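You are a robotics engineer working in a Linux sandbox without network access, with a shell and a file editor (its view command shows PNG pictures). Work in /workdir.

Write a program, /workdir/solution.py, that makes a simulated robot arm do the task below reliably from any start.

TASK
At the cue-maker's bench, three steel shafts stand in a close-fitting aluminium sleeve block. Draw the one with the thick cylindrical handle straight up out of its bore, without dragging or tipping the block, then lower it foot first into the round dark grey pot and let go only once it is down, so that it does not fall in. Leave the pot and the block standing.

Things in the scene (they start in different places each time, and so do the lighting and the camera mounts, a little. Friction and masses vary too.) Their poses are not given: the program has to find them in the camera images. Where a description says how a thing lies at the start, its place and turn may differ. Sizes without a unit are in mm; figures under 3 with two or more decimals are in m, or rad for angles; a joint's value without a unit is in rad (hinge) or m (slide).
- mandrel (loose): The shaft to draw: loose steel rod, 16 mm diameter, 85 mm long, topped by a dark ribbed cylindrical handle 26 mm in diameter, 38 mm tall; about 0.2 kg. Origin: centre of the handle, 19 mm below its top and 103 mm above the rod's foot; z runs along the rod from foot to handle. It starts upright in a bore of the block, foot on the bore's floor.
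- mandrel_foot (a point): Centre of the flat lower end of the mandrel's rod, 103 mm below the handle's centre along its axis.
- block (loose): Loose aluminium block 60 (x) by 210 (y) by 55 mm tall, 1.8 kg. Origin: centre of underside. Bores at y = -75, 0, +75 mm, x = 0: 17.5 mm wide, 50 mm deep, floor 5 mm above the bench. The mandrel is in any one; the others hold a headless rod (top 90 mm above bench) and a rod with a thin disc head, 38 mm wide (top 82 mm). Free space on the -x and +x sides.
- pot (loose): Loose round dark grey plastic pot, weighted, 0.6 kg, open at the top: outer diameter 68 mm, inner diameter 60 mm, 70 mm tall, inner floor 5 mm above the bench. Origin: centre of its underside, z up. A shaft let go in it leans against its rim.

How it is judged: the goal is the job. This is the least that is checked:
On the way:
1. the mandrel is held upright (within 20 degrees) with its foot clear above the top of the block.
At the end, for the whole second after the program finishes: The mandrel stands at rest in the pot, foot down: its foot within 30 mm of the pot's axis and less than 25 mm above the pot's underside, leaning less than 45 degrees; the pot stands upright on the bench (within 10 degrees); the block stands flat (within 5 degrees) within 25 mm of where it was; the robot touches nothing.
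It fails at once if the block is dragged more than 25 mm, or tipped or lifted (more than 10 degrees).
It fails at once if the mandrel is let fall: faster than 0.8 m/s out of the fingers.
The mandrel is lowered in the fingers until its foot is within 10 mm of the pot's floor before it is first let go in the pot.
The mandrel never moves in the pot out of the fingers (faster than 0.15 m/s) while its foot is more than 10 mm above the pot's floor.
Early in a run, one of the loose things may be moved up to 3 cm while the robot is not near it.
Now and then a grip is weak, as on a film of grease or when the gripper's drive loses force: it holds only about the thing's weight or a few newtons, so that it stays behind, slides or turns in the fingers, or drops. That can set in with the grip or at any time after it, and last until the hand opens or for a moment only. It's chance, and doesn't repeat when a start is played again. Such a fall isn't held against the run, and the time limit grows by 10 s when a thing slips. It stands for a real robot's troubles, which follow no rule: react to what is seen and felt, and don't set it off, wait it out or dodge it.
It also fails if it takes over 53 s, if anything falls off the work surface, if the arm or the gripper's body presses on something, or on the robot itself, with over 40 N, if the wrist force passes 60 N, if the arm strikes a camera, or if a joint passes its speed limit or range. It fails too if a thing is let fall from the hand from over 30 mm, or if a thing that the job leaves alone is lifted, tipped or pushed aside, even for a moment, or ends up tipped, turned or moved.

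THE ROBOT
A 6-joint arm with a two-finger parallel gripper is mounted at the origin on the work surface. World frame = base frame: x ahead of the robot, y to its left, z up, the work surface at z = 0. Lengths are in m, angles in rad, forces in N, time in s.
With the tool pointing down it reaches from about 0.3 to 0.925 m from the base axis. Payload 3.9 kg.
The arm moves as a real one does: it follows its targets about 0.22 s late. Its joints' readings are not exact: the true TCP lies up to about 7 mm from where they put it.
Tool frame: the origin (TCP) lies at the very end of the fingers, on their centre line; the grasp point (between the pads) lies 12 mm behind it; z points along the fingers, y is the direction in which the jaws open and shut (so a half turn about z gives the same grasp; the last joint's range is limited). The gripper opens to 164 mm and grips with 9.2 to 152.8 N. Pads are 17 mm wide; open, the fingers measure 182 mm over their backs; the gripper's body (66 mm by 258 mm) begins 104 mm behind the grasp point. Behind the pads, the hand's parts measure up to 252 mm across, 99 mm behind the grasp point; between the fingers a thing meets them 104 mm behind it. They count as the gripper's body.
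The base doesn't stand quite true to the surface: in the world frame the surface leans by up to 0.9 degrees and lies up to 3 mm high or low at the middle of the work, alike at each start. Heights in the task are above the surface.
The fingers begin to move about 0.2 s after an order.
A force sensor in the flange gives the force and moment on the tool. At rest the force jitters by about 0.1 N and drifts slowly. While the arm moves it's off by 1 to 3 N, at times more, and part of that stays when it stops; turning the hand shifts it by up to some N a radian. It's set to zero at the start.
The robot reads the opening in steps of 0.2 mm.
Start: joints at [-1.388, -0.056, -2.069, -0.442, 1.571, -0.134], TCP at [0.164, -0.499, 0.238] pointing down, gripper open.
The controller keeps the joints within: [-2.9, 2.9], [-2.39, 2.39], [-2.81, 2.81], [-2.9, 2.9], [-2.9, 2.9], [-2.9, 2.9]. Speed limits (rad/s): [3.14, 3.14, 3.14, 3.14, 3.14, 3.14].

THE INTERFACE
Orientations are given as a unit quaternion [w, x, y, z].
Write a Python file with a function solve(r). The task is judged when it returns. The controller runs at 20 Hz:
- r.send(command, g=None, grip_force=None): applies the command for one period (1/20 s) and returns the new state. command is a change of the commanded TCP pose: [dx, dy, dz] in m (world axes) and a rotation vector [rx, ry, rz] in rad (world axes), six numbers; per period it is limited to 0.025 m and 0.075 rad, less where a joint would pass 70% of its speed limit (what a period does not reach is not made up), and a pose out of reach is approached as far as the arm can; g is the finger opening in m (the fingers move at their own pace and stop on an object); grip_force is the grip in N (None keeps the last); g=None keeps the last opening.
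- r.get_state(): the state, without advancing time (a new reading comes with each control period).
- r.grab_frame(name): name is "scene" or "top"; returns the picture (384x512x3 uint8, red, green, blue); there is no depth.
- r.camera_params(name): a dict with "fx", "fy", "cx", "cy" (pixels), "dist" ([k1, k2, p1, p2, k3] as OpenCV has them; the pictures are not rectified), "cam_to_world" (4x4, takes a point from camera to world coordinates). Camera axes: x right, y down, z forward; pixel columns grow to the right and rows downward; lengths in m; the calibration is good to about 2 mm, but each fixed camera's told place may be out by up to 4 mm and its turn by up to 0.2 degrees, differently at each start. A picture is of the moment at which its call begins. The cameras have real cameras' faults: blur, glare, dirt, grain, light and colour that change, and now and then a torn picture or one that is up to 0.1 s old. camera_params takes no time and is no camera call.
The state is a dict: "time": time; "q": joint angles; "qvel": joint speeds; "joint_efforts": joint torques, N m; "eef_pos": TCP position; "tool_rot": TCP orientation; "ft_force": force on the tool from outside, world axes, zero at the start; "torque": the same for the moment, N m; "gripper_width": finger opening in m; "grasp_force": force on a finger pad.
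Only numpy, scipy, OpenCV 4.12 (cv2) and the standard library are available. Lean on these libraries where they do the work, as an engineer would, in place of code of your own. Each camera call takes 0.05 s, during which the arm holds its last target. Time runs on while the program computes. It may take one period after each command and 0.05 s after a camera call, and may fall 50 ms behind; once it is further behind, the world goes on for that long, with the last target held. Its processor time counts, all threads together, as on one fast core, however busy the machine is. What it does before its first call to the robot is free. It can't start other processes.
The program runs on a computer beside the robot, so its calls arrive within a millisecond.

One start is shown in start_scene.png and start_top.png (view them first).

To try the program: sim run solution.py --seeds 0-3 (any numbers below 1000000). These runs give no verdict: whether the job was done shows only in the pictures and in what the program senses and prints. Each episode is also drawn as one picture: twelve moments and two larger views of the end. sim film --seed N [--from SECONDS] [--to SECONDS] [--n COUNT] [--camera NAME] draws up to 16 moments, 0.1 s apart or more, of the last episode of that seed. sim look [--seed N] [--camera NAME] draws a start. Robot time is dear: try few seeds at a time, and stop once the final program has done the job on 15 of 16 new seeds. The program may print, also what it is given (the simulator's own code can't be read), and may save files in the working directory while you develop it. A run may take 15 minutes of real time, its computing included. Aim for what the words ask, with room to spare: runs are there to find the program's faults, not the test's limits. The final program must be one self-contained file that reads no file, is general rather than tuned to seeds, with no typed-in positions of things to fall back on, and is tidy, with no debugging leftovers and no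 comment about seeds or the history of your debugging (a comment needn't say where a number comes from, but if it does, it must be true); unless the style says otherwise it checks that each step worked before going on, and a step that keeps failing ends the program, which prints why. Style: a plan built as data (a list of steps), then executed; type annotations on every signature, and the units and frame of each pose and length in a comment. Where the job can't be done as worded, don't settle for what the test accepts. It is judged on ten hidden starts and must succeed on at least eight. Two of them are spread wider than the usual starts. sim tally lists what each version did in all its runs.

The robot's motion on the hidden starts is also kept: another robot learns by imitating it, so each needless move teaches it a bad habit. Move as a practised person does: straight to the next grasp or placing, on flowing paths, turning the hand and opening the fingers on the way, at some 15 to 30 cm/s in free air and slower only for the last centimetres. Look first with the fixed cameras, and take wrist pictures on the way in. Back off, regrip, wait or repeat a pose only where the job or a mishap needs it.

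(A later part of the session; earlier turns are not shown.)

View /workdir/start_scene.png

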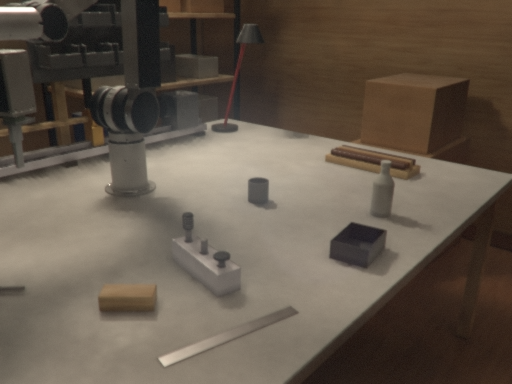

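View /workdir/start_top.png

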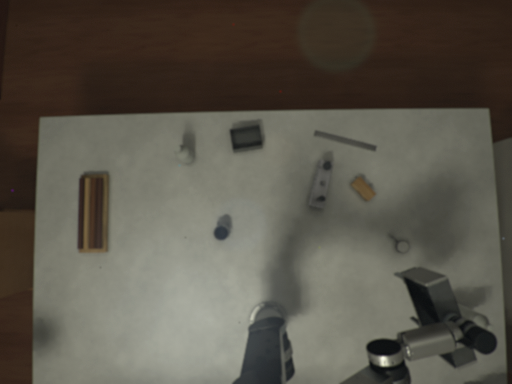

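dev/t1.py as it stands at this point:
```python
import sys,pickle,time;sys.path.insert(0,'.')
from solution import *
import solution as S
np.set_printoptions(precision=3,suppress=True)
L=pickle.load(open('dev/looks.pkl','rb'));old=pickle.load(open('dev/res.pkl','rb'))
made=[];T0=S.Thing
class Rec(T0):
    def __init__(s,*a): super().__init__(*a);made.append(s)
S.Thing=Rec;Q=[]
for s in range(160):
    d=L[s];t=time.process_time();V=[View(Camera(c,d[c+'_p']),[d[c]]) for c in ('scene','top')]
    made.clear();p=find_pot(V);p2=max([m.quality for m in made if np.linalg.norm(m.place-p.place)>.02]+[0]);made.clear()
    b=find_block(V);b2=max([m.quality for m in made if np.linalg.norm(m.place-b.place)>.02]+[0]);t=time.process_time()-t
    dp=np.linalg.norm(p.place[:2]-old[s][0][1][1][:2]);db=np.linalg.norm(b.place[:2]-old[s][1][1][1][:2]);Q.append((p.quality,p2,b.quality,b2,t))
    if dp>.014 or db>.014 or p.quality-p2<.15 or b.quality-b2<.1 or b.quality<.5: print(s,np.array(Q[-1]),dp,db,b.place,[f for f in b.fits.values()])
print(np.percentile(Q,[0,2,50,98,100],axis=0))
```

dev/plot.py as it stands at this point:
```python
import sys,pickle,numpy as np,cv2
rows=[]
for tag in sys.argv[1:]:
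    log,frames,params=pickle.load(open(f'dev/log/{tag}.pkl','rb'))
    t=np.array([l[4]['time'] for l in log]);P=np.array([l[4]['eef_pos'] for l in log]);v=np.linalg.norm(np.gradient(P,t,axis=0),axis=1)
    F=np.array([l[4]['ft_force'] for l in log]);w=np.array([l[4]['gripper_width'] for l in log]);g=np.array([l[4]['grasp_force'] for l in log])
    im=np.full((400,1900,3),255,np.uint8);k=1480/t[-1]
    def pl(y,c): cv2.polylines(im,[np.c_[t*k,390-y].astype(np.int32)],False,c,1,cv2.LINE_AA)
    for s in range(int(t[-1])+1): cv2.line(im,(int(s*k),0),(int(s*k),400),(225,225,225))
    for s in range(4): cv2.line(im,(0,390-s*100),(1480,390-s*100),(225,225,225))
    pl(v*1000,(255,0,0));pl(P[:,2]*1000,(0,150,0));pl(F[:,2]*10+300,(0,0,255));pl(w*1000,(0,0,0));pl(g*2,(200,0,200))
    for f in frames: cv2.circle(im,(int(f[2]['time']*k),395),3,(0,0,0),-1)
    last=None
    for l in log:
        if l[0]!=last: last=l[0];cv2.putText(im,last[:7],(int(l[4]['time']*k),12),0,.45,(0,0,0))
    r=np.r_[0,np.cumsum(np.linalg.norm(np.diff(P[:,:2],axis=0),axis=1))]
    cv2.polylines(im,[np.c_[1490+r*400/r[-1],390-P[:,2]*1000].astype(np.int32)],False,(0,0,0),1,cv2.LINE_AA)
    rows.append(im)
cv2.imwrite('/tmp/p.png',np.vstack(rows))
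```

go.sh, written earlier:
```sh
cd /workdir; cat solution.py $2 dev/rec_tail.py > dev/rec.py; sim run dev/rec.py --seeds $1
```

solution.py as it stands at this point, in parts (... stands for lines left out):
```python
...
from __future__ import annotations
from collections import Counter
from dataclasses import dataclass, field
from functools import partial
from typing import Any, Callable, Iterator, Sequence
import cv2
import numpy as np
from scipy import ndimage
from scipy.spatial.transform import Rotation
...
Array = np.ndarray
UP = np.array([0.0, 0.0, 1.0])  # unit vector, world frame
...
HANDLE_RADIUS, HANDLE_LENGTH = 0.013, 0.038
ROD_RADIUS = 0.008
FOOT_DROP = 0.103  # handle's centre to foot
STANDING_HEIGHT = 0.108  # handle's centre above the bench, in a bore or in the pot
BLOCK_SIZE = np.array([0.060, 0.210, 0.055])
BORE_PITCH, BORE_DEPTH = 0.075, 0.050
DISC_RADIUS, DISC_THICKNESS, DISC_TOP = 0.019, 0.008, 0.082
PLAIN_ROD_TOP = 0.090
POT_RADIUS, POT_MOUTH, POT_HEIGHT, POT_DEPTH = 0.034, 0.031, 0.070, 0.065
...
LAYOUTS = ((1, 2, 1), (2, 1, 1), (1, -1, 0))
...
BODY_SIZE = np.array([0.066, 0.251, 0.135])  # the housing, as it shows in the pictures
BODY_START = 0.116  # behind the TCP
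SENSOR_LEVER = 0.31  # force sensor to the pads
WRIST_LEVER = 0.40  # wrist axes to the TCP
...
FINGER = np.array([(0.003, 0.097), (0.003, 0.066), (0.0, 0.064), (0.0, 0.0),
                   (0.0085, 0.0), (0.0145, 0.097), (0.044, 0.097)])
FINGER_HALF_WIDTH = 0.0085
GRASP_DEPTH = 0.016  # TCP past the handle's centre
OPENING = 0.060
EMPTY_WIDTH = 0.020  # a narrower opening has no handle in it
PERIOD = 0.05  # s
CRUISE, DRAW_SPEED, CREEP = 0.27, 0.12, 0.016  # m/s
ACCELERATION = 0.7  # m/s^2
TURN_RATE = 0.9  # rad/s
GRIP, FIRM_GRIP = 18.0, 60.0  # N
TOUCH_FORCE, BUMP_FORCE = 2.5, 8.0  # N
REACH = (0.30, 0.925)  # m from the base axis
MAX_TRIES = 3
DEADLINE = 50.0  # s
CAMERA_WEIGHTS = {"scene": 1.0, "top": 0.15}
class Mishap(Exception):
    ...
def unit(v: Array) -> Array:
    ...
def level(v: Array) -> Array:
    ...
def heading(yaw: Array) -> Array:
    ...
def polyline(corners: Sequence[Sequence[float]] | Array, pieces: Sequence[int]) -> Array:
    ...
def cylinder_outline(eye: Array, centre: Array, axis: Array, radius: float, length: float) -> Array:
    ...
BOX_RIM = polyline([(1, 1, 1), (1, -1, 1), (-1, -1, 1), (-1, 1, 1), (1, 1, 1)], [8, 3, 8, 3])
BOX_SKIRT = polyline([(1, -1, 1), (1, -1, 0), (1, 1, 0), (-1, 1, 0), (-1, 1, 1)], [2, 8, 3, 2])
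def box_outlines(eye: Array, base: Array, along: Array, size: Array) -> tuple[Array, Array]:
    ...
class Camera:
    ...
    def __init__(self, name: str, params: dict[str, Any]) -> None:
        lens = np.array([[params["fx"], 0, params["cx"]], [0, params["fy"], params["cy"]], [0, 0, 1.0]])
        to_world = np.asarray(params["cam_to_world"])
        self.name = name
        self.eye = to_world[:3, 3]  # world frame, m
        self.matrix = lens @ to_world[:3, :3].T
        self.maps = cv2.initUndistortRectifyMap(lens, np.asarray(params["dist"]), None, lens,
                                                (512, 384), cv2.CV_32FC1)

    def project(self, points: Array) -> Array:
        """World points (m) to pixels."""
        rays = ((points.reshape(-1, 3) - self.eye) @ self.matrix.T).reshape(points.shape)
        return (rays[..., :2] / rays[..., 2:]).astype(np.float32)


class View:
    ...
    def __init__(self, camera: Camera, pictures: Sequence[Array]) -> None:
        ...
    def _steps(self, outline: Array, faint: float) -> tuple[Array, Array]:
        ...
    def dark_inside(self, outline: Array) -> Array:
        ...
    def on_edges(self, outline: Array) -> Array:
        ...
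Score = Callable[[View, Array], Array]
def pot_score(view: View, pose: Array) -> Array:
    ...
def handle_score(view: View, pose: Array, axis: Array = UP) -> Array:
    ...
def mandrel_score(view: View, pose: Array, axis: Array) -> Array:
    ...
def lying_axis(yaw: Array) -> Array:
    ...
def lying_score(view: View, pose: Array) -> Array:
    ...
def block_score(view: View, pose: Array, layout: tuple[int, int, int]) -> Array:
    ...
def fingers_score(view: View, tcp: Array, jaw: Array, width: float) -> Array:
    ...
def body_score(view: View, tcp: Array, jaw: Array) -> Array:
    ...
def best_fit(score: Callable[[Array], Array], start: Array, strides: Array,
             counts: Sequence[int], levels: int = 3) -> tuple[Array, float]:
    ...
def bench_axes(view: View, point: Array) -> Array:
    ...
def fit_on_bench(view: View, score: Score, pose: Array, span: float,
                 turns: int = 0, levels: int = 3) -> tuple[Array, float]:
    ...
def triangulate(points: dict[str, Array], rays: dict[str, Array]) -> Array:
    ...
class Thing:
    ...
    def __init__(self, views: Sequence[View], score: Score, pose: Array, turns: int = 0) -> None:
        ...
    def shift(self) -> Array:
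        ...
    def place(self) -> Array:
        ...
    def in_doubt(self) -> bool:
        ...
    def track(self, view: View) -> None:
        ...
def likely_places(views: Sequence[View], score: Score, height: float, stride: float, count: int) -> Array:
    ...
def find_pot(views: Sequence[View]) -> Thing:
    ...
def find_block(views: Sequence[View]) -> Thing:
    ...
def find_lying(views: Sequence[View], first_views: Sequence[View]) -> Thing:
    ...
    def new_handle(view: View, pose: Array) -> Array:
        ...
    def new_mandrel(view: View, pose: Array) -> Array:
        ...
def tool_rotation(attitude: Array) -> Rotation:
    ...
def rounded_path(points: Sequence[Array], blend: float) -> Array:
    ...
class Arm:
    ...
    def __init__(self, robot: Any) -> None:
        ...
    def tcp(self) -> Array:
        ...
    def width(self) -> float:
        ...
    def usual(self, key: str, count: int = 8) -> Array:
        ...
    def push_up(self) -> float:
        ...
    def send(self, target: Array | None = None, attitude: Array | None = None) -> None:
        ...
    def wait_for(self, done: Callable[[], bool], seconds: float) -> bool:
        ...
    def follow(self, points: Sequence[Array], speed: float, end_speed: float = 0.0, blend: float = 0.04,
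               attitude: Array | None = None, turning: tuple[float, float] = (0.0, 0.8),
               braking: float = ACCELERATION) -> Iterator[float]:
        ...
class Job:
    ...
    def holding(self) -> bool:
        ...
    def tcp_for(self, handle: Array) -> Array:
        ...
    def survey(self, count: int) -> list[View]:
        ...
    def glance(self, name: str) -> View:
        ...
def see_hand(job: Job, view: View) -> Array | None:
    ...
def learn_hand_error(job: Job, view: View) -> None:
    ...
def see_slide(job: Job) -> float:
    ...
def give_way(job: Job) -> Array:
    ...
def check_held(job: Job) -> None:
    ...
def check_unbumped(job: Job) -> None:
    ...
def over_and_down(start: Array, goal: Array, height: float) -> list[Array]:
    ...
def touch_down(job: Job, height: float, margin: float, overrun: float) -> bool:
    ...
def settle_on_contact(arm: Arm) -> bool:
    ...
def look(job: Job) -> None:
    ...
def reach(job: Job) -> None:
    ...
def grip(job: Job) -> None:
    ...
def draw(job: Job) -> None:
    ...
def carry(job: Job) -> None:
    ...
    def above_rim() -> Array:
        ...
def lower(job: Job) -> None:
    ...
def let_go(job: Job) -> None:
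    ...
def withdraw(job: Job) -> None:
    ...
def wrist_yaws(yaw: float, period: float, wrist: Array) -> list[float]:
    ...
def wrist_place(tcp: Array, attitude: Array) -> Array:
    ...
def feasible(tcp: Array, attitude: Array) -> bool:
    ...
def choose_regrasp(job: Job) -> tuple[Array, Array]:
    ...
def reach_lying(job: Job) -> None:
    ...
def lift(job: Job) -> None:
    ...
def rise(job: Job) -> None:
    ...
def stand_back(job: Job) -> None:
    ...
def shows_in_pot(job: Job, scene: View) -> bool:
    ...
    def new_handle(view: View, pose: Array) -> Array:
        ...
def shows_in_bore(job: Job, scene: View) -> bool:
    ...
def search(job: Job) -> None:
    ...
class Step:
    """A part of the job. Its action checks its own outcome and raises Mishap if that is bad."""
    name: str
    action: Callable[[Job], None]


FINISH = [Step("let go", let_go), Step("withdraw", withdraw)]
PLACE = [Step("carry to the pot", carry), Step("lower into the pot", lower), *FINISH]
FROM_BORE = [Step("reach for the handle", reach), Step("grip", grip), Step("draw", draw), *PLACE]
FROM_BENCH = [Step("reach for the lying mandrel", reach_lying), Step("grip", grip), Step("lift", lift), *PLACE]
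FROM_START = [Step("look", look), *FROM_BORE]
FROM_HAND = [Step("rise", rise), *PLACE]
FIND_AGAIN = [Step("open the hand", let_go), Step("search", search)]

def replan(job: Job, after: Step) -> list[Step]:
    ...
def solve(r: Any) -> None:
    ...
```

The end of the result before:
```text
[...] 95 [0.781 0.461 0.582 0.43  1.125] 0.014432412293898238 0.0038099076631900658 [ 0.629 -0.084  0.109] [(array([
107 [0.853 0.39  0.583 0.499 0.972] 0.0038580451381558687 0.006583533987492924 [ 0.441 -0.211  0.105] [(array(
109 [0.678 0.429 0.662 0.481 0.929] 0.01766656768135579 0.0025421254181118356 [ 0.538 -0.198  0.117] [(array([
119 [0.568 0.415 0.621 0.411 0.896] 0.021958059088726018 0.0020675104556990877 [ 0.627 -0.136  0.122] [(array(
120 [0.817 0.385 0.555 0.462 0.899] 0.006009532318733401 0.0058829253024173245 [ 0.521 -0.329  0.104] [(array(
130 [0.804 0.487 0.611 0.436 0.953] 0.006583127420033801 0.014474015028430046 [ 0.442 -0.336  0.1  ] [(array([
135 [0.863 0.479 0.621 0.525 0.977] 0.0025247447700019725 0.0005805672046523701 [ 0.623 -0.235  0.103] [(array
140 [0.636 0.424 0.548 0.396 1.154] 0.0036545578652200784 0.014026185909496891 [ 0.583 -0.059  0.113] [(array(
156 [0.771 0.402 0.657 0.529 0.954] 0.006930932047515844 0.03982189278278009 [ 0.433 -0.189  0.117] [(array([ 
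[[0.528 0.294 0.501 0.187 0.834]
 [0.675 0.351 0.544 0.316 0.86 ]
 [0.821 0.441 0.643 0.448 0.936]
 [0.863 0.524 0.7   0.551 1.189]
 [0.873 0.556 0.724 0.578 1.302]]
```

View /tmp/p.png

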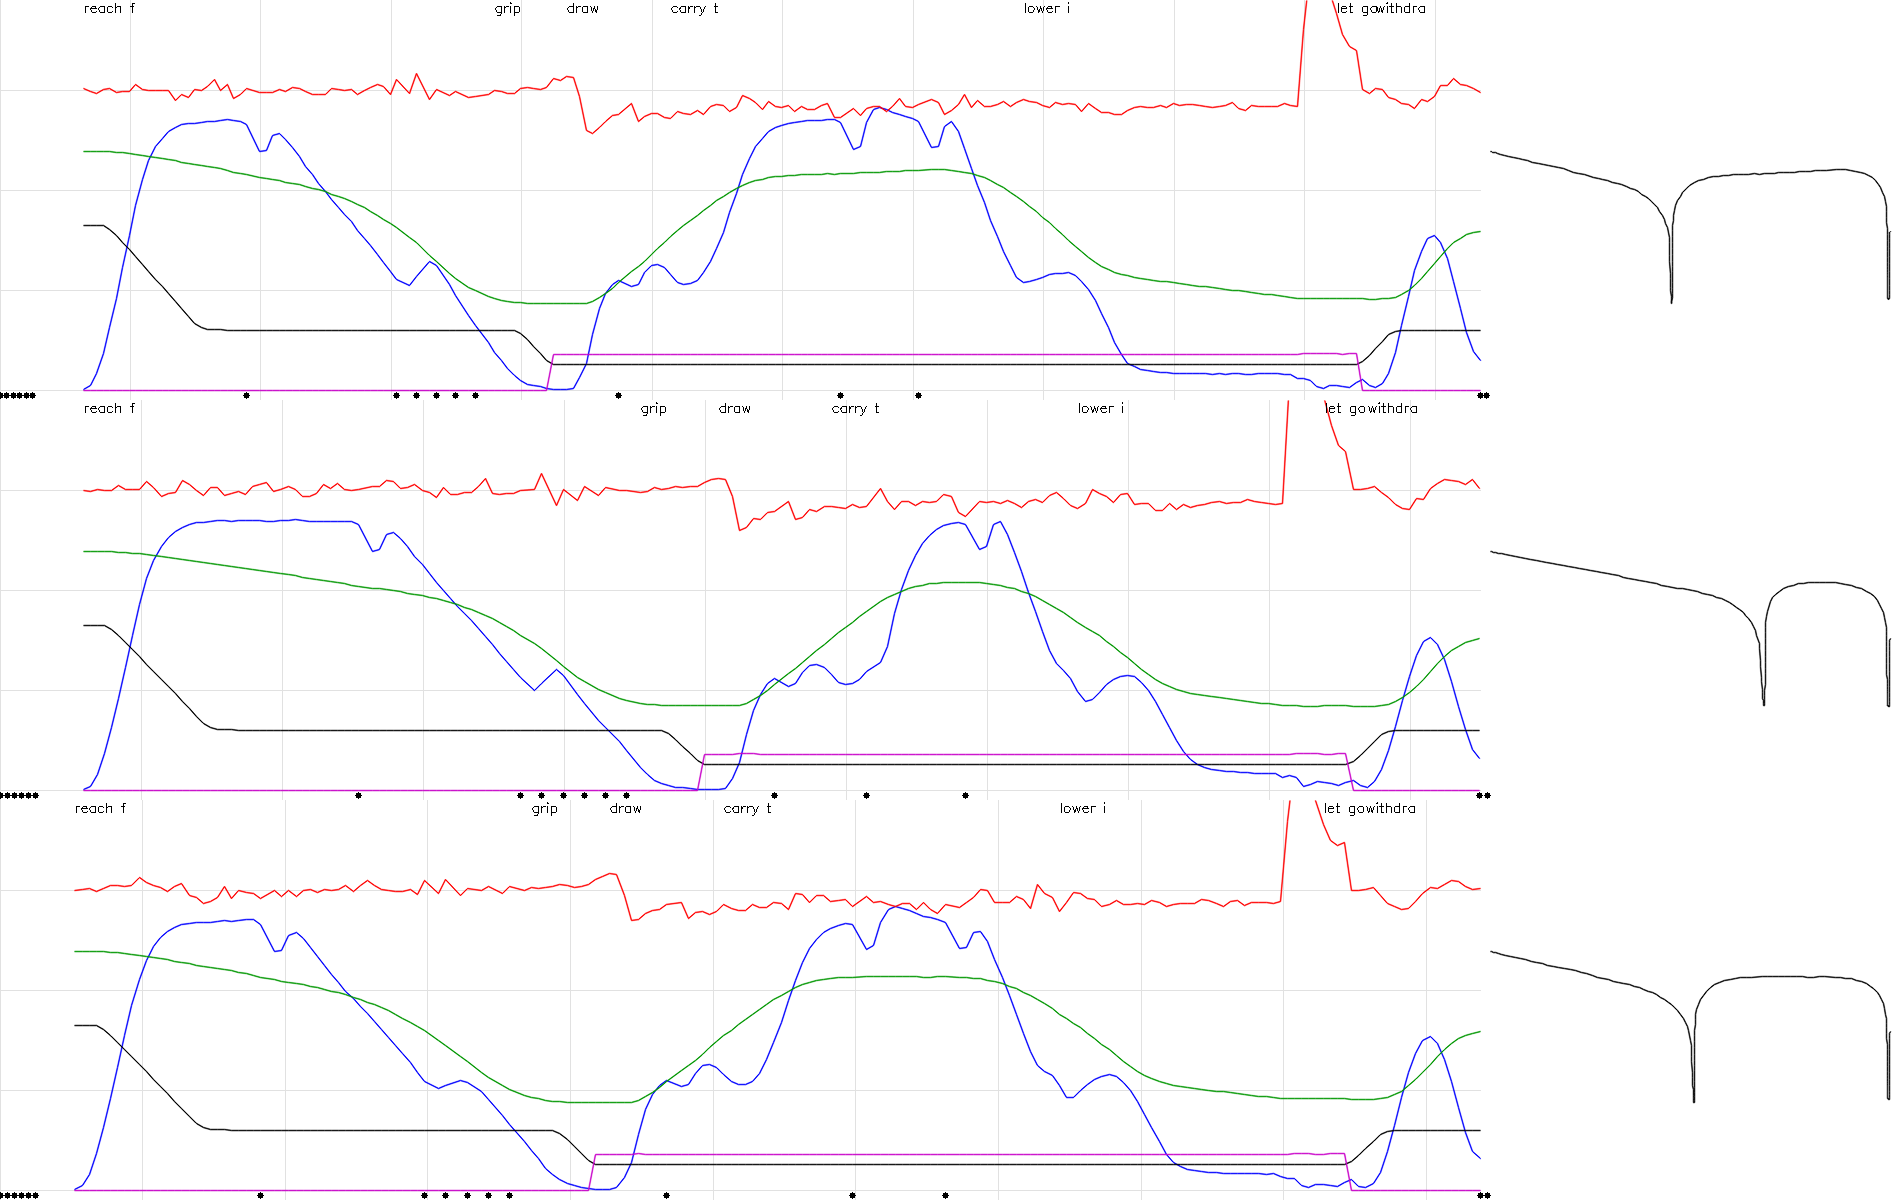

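```bash
cd /workdir; python3 - <<'E'
s=open('solution.py').read()
s=s.replace("""        self.matrix = lens @ to_world[:3, :3].T
""","""        self.matrix = lens @ np.linalg.inv(to_world)[:3]
""").replace("""        rays = ((points.reshape(-1, 3) - self.eye) @ self.matrix.T).reshape(points.shape)
        return (rays[..., :2] / rays[..., 2:]).astype(np.float32)
""","""        pixels = cv2.perspectiveTransform(points.reshape(1, -1, 3).astype(np.float32), self.matrix)
        return pixels.reshape(*points.shape[:-1], 2)
""")
open('solution.py','w').write(s)
E
python3 dev/t1.py | tail -5
cat > dev/hook_drop.py <<'E'

_H={'n':0}
def HOOK(s,c,g,f):
    if s.step=='carry to the pot':
        _H['n']+=1
        k=_H.setdefault('k',8+int(s.frames[0][3].astype(np.int64).sum())%14)
        if k<=_H['n']<k+5: g=0.031
    return c,g,f
E
bash dev/go.sh 3-5 dev/hook_drop.py
```

```text
[[0.528 0.294 0.501 0.187 0.212]
 [0.675 0.351 0.544 0.316 0.219]
 [0.821 0.441 0.643 0.448 0.238]
 [0.863 0.524 0.7   0.551 0.326]
 [0.873 0.556 0.724 0.578 0.362]]
seed 3: ran (29.07 s, 4.12 s of it while the program computed)
  peaks (forces smoothed over 0.04 s; joint_speed as a share of its limit): {'wrist_N': 30.73, 'joint_speed': 0.37}
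  printed:
    0.53 look pot [641.7 227.2   1.5] 0.78 block [ 505.5 -135.9  103.4] 0.66
     3.77 reach for the handle tcp [ 502.5 -137.3   95.3] w 60.0 dF [2.6 2.8 2.2] side 0.6 err [3.9 1.1 0.8] shift [0. 0. 0. 0.]
          {'scene': [[2.3, 2.4, 0.2], [2.2, 2.2, -0.0], [2.2, 2.2, -0.0]], 'top': [[6.0, 3.4, -0.3], [6.1, 2.6, -0.1]]}
     4.33 grip                 tcp [ 501.8 -137.6   87.3] w 25.5 dF [0.6 0.5 1.6] side 0.1
     5.12 draw                 tcp [ 501.4 -137.5  148.2] w 25.5 dF [1.7 1.5 5.7] side 1.9
     6.58 carry to the pot     tcp [610.2 106.3 213.9] w 31.0 dF [1.5 3.8 2.4] side 0.8
    6.6 s: 'carry to the pot' failed: the mandrel slipped out of the fingers.
     7.03 open the hand        tcp [632.8 160.1 224.5] w 38.4 dF [1.8 2.7 1.6] side 0.9
     8.33 search               tcp [632.8 160.1 224.5] w 38.4 dF [0 0 0] side 0.0 bore False pot False lying (array([676. , 135.7,   6.3]), np.float64(0.52), [np.float64(42.0), np.float64(58.0)])
    12.73 reach for the lying mandrel tcp [670.  131.1   7.1] w 50.0 dF [ 3.5  4.6 10.2] side 3.9
    12.7 s: 'reach for the lying mandrel' failed: the fingers came down on something beside the mandrel.
    12.73 open the hand        tcp [670.  131.1   7.1] w 50.0 dF [0 0 0] side 0.0
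    13.71 search               tcp [670.  131.1   7.1] w 50.0 dF [0 0 0] side 0.0 bore False pot False lying (array([678.8, 113.3,  29.6]), np.float64(0.59), [np.float64(292.0), np.float64(268.0)])
    17.01 reach for the lying mandrel tcp [674.3 115.9  24.1] w 50.0 dF [2.3 2.6 4.2] side 4.1
    17.46 grip                 tcp [675.2 116.   21.6] w 19.2 dF [ 1.8  2.1 12.2] side 2.7
    17.5 s: 'grip' failed: the fingers closed without the handle between them.
    17.96 open the hand        tcp [674.3 115.8  20.4] w 38.8 dF [1.3 1.  2.1] side 3.0
    19.22 search               tcp [674.3 115.8  20.4] w 38.8 dF [0 0 0] side 2.5 bore False pot False lying (array([662.5, 140. ,  14. ]), np.float64(0.67), [np.float64(53.0), np.float64(47.0)])
    22.22 reach for the lying mandrel tcp [656.8 134.8  14.3] w 50.0 dF [ 3.4  4.  11.5] side 6.4
    22.2 s: 'reach for the lying mandrel' failed: the fingers came down on something beside the mandrel.
    22.22 open the hand        tcp [656.8 134.8  14.3] w 50.0 dF [0 0 0] side 2.5
    23.67 search               tcp [656.8 134.8  14.3] w 50.0 dF [0 0 0] side 2.5 bore False pot False lying (array([659.6, 127. ,   4. ]), np.float64(0.6), [np.float64(302.0), np.float64(284.0)])
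    27.67 reach for the lying mandrel tcp [654.6 129.4   4.3] w 50.0 dF [18.4  7.2 29.6] side 14.4
    27.7 s: 'reach for the lying mandrel' failed: the fingers came down on something beside the mandrel.
    Stopped: 'reach for the lying mandrel' failed 3 times.
    tag 55270178
seed 4: ran (36.16 s, 1.61 s of it while the program computed)
  peaks (forces smoothed over 0.04 s; joint_speed as a share of its limit): {'wrist_N': 11.69, 'joint_speed': 0.35}
  printed:
    0.68 look pot [503.3 304.7   7.5] 0.85 block [ 589.7 -218.6  108.4] 0.62
     3.98 reach for the handle tcp [ 593.8 -224.5   94.4] w 60.0 dF [4.  1.6 3.2] side 0.7 err [-2.7  6.4  6. ] shift [0. 0. 0. 0.]
          {'scene': [[-2.7, 3.0, 9.6], [0.4, 4.0, 5.5], [-0.5, 4.8, 7.6]], 'top': [[-2.3, 5.6, -1.4], [0.3, 5.9, -1.1]]}
     4.53 grip                 tcp [ 592.9 -225.2   87.2] w 25.5 dF [0.6 0.5 1.6] side 0.1
     5.33 draw                 tcp [ 592.9 -225.3  148.8] w 25.5 dF [1.8 2.2 5.4] side 2.0
     6.17 carry to the pot     tcp [ 579.8 -115.4  212.5] w 31.0 dF [1.4 2.7 2.9] side 0.6
    6.2 s: 'carry to the pot' failed: the mandrel slipped out of the fingers.
     6.62 open the hand        tcp [570.9 -60.6 212.7] w 38.4 dF [1.4 2.1 1.1] side 0.9
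     8.26 search               tcp [570.9 -60.6 212.7] w 38.4 dF [0 0 0] side 0.2 bore False pot False lying (array([574.6, -24.1,  16.8]), np.float64(0.55), [np.float64(82.0), np.float64(81.0)])
    10.96 reach for the lying mandrel tcp [576.9 -35.1   6.1] w 50.0 dF [2.6 5.  3.1] side 4.2
    11.41 grip                 tcp [577.8 -35.7   3.8] w 27.1 dF [ 9.5  3.8 12.8] side 6.7
    11.81 lift                 tcp [576.4 -35.    7.6] w 27.1 dF [ 2.   0.8 14.1] side 3.7
    11.8 s: 'lift' failed: the hand ran into something.
    13.96 rise                 tcp [578.2 -36.  209.8] w 27.1 dF [1.2 1.3 2.1] side 1.0
    16.51 carry to the pot     tcp [527.2 291.9 194.7] w 26.9 dF [2.3 4.8 3.9] side 11.8
    24.11 lower into the pot   tcp [524.  298.7  93.7] w 25.5 dF [2.9 1.  4.3] side 12.1 floor err -11.1 slide 0.0 potshift [17.7 -7.9  0.   0. ]
    24.1 s: 'lower into the pot' failed: the foot did not meet the pot's floor.
    25.56 rise                 tcp [524.3 298.6 211.4] w 25.5 dF [1.5 1.5 5.5] side 12.4
    26.01 carry to the pot     tcp [525.3 298.6 197.7] w 25.5 dF [0.9 0.8 3.3] side 12.1
    30.11 lower into the pot   tcp [524.2 298.6  93.7] w 25.5 dF [1.4 1.1 5. ] side 12.3 floor err -11.0 slide 0.0 potshift [17.7 -7.9  0.   0. ]
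    30.1 s: 'lower into the pot' failed: the foot did not meet the pot's floor.
    31.56 rise                 tcp [524.1 298.6 211.3] w 25.5 dF [0.8 1.3 4.9] side 12.5
    32.01 carry to the pot     tcp [525.2 298.6 197.7] w 25.5 dF [0.7 0.2 3.2] side 12.1
    34.76 lower into the pot   tcp [523.8 298.7  94.1] w 25.5 dF [1.3 0.9 1.4] side 12.3 floor err -10.7 slide 0.0 potshift [17.7 -7.9  0.   0. ]
    34.8 s: 'lower into the pot' failed: the foot did not meet the pot's floor.
    Stopped: 'lower into the pot' failed 3 times.
    tag 63176429
seed 5: ran (28.59 s, 0.84 s of it while the program computed)
  peaks (forces smoothed over 0.04 s; joint_speed as a share of its limit): {'wrist_N': 22.07, 'joint_speed': 0.29}
  printed:
    0.50 look pot [640.  146.7   0.6] 0.85 block [ 619.5 -188.5  103.5] 0.67
     3.95 reach for the handle tcp [ 618.  -192.4   94.2] w 60.0 dF [3.3 2.3 2.5] side 0.8 err [1.8 3.9 1.7] shift [0. 0. 0. 0.]
          {'scene': [[2.0, 3.0, 2.0], [2.0, 3.1, 2.2], [2.0, 3.1, 2.0]], 'top': [[4.2, 5.3, -0.4], [3.6, 5.0, -0.4]]}
     4.50 grip                 tcp [ 618.  -192.8   86.5] w 25.5 dF [0.6 0.5 1.3] side 0.2
     5.30 draw                 tcp [ 618.1 -192.9  148.3] w 25.5 dF [2.2 1.4 5.1] side 2.2
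     6.30 carry to the pot     tcp [608.  -34.4 212.2] w 31.0 dF [2.9 4.5 3. ] side 1.3
    6.3 s: 'carry to the pot' failed: the mandrel slipped out of the fingers.
     6.75 open the hand        tcp [605.6  23.5 211.7] w 38.4 dF [1.  2.9 0.9] side 0.8
     7.59 search               tcp [605.6  23.5 211.7] w 38.4 dF [0 0 0] side 0.2 bore False pot False lying (array([615.7,  38.5,  14.8]), np.float64(0.45), [np.float64(98.0), np.float64(116.0)])
     9.84 reach for the lying mandrel tcp [615.1  30.1   8.3] w 50.0 dF [1.6 5.1 4.3] side 4.4
    10.34 grip                 tcp [615.1  30.1   4.9] w 25.1 dF [1.4 0.9 2.7] side 1.3
    11.89 lift                 tcp [615.4  30.2 208.7] w 25.1 dF [2.2 4.9 6.1] side 4.1
    13.54 carry to the pot     tcp [612.  156.6 189.8] w 25.1 dF [1.9 6.3 2.1] side 12.1
    16.79 lower into the pot   tcp [611.5 161.9  91.6] w 26.1 dF [ 6.4  4.8 28.7] side 13.1 floor err -10.5 slide 0.0 potshift [-25.2  11.    0.    0. ]
    16.8 s: 'lower into the pot' failed: the foot did not meet the pot's floor.
    18.24 rise                 tcp [611.8 161.8 209.9] w 26.1 dF [3.  1.1 2.6] side 12.9
    18.74 carry to the pot     tcp [605.2 162.4 196.7] w 26.1 dF [1.3 0.5 2.3] side 12.2
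    21.99 lower into the pot   tcp [603.7 161.9  91.7] w 25.9 dF [ 5.6  2.2 27.4] side 12.8 floor err -10.5 slide 0.0 potshift [-33.1  11.    0.    0. ]
    22.0 s: 'lower into the pot' failed: the foot did not meet the pot's floor.
    23.44 rise                 tcp [603.9 161.8 209.9] w 25.9 dF [3.3 1.5 2.8] side 12.9
    23.94 carry to the pot     tcp [598.1 160.8 196.1] w 25.9 dF [0.8 1.1 2.4] side 12.2
    27.19 lower into the pot   tcp [596.7 160.5  91.7] w 25.7 dF [ 5.3  1.5 26.7] side 12.6 floor err -10.5 slide 0.0 potshift [-40.    9.6   0.    0. ]
    27.2 s: 'lower into the pot' failed: the foot did not meet the pot's floor.
    Stopped: 'lower into the pot' failed 3 times.
    tag 51085877
seed 3 drawn, picture: /workdir/pics/film_11_3.png
seed 4 drawn, picture: /workdir/pics/film_11_4.png
seed 5 drawn, picture: /workdir/pics/film_11_5.png
3 run
```

View /workdir/pics/film_11_3.png

View /workdir/pics/film_11_4.png

View /workdir/pics/film_11_5.png

```bash
cd /workdir; python3 dev/plot.py 55270178 63176429 51085877
```

View /tmp/p.png

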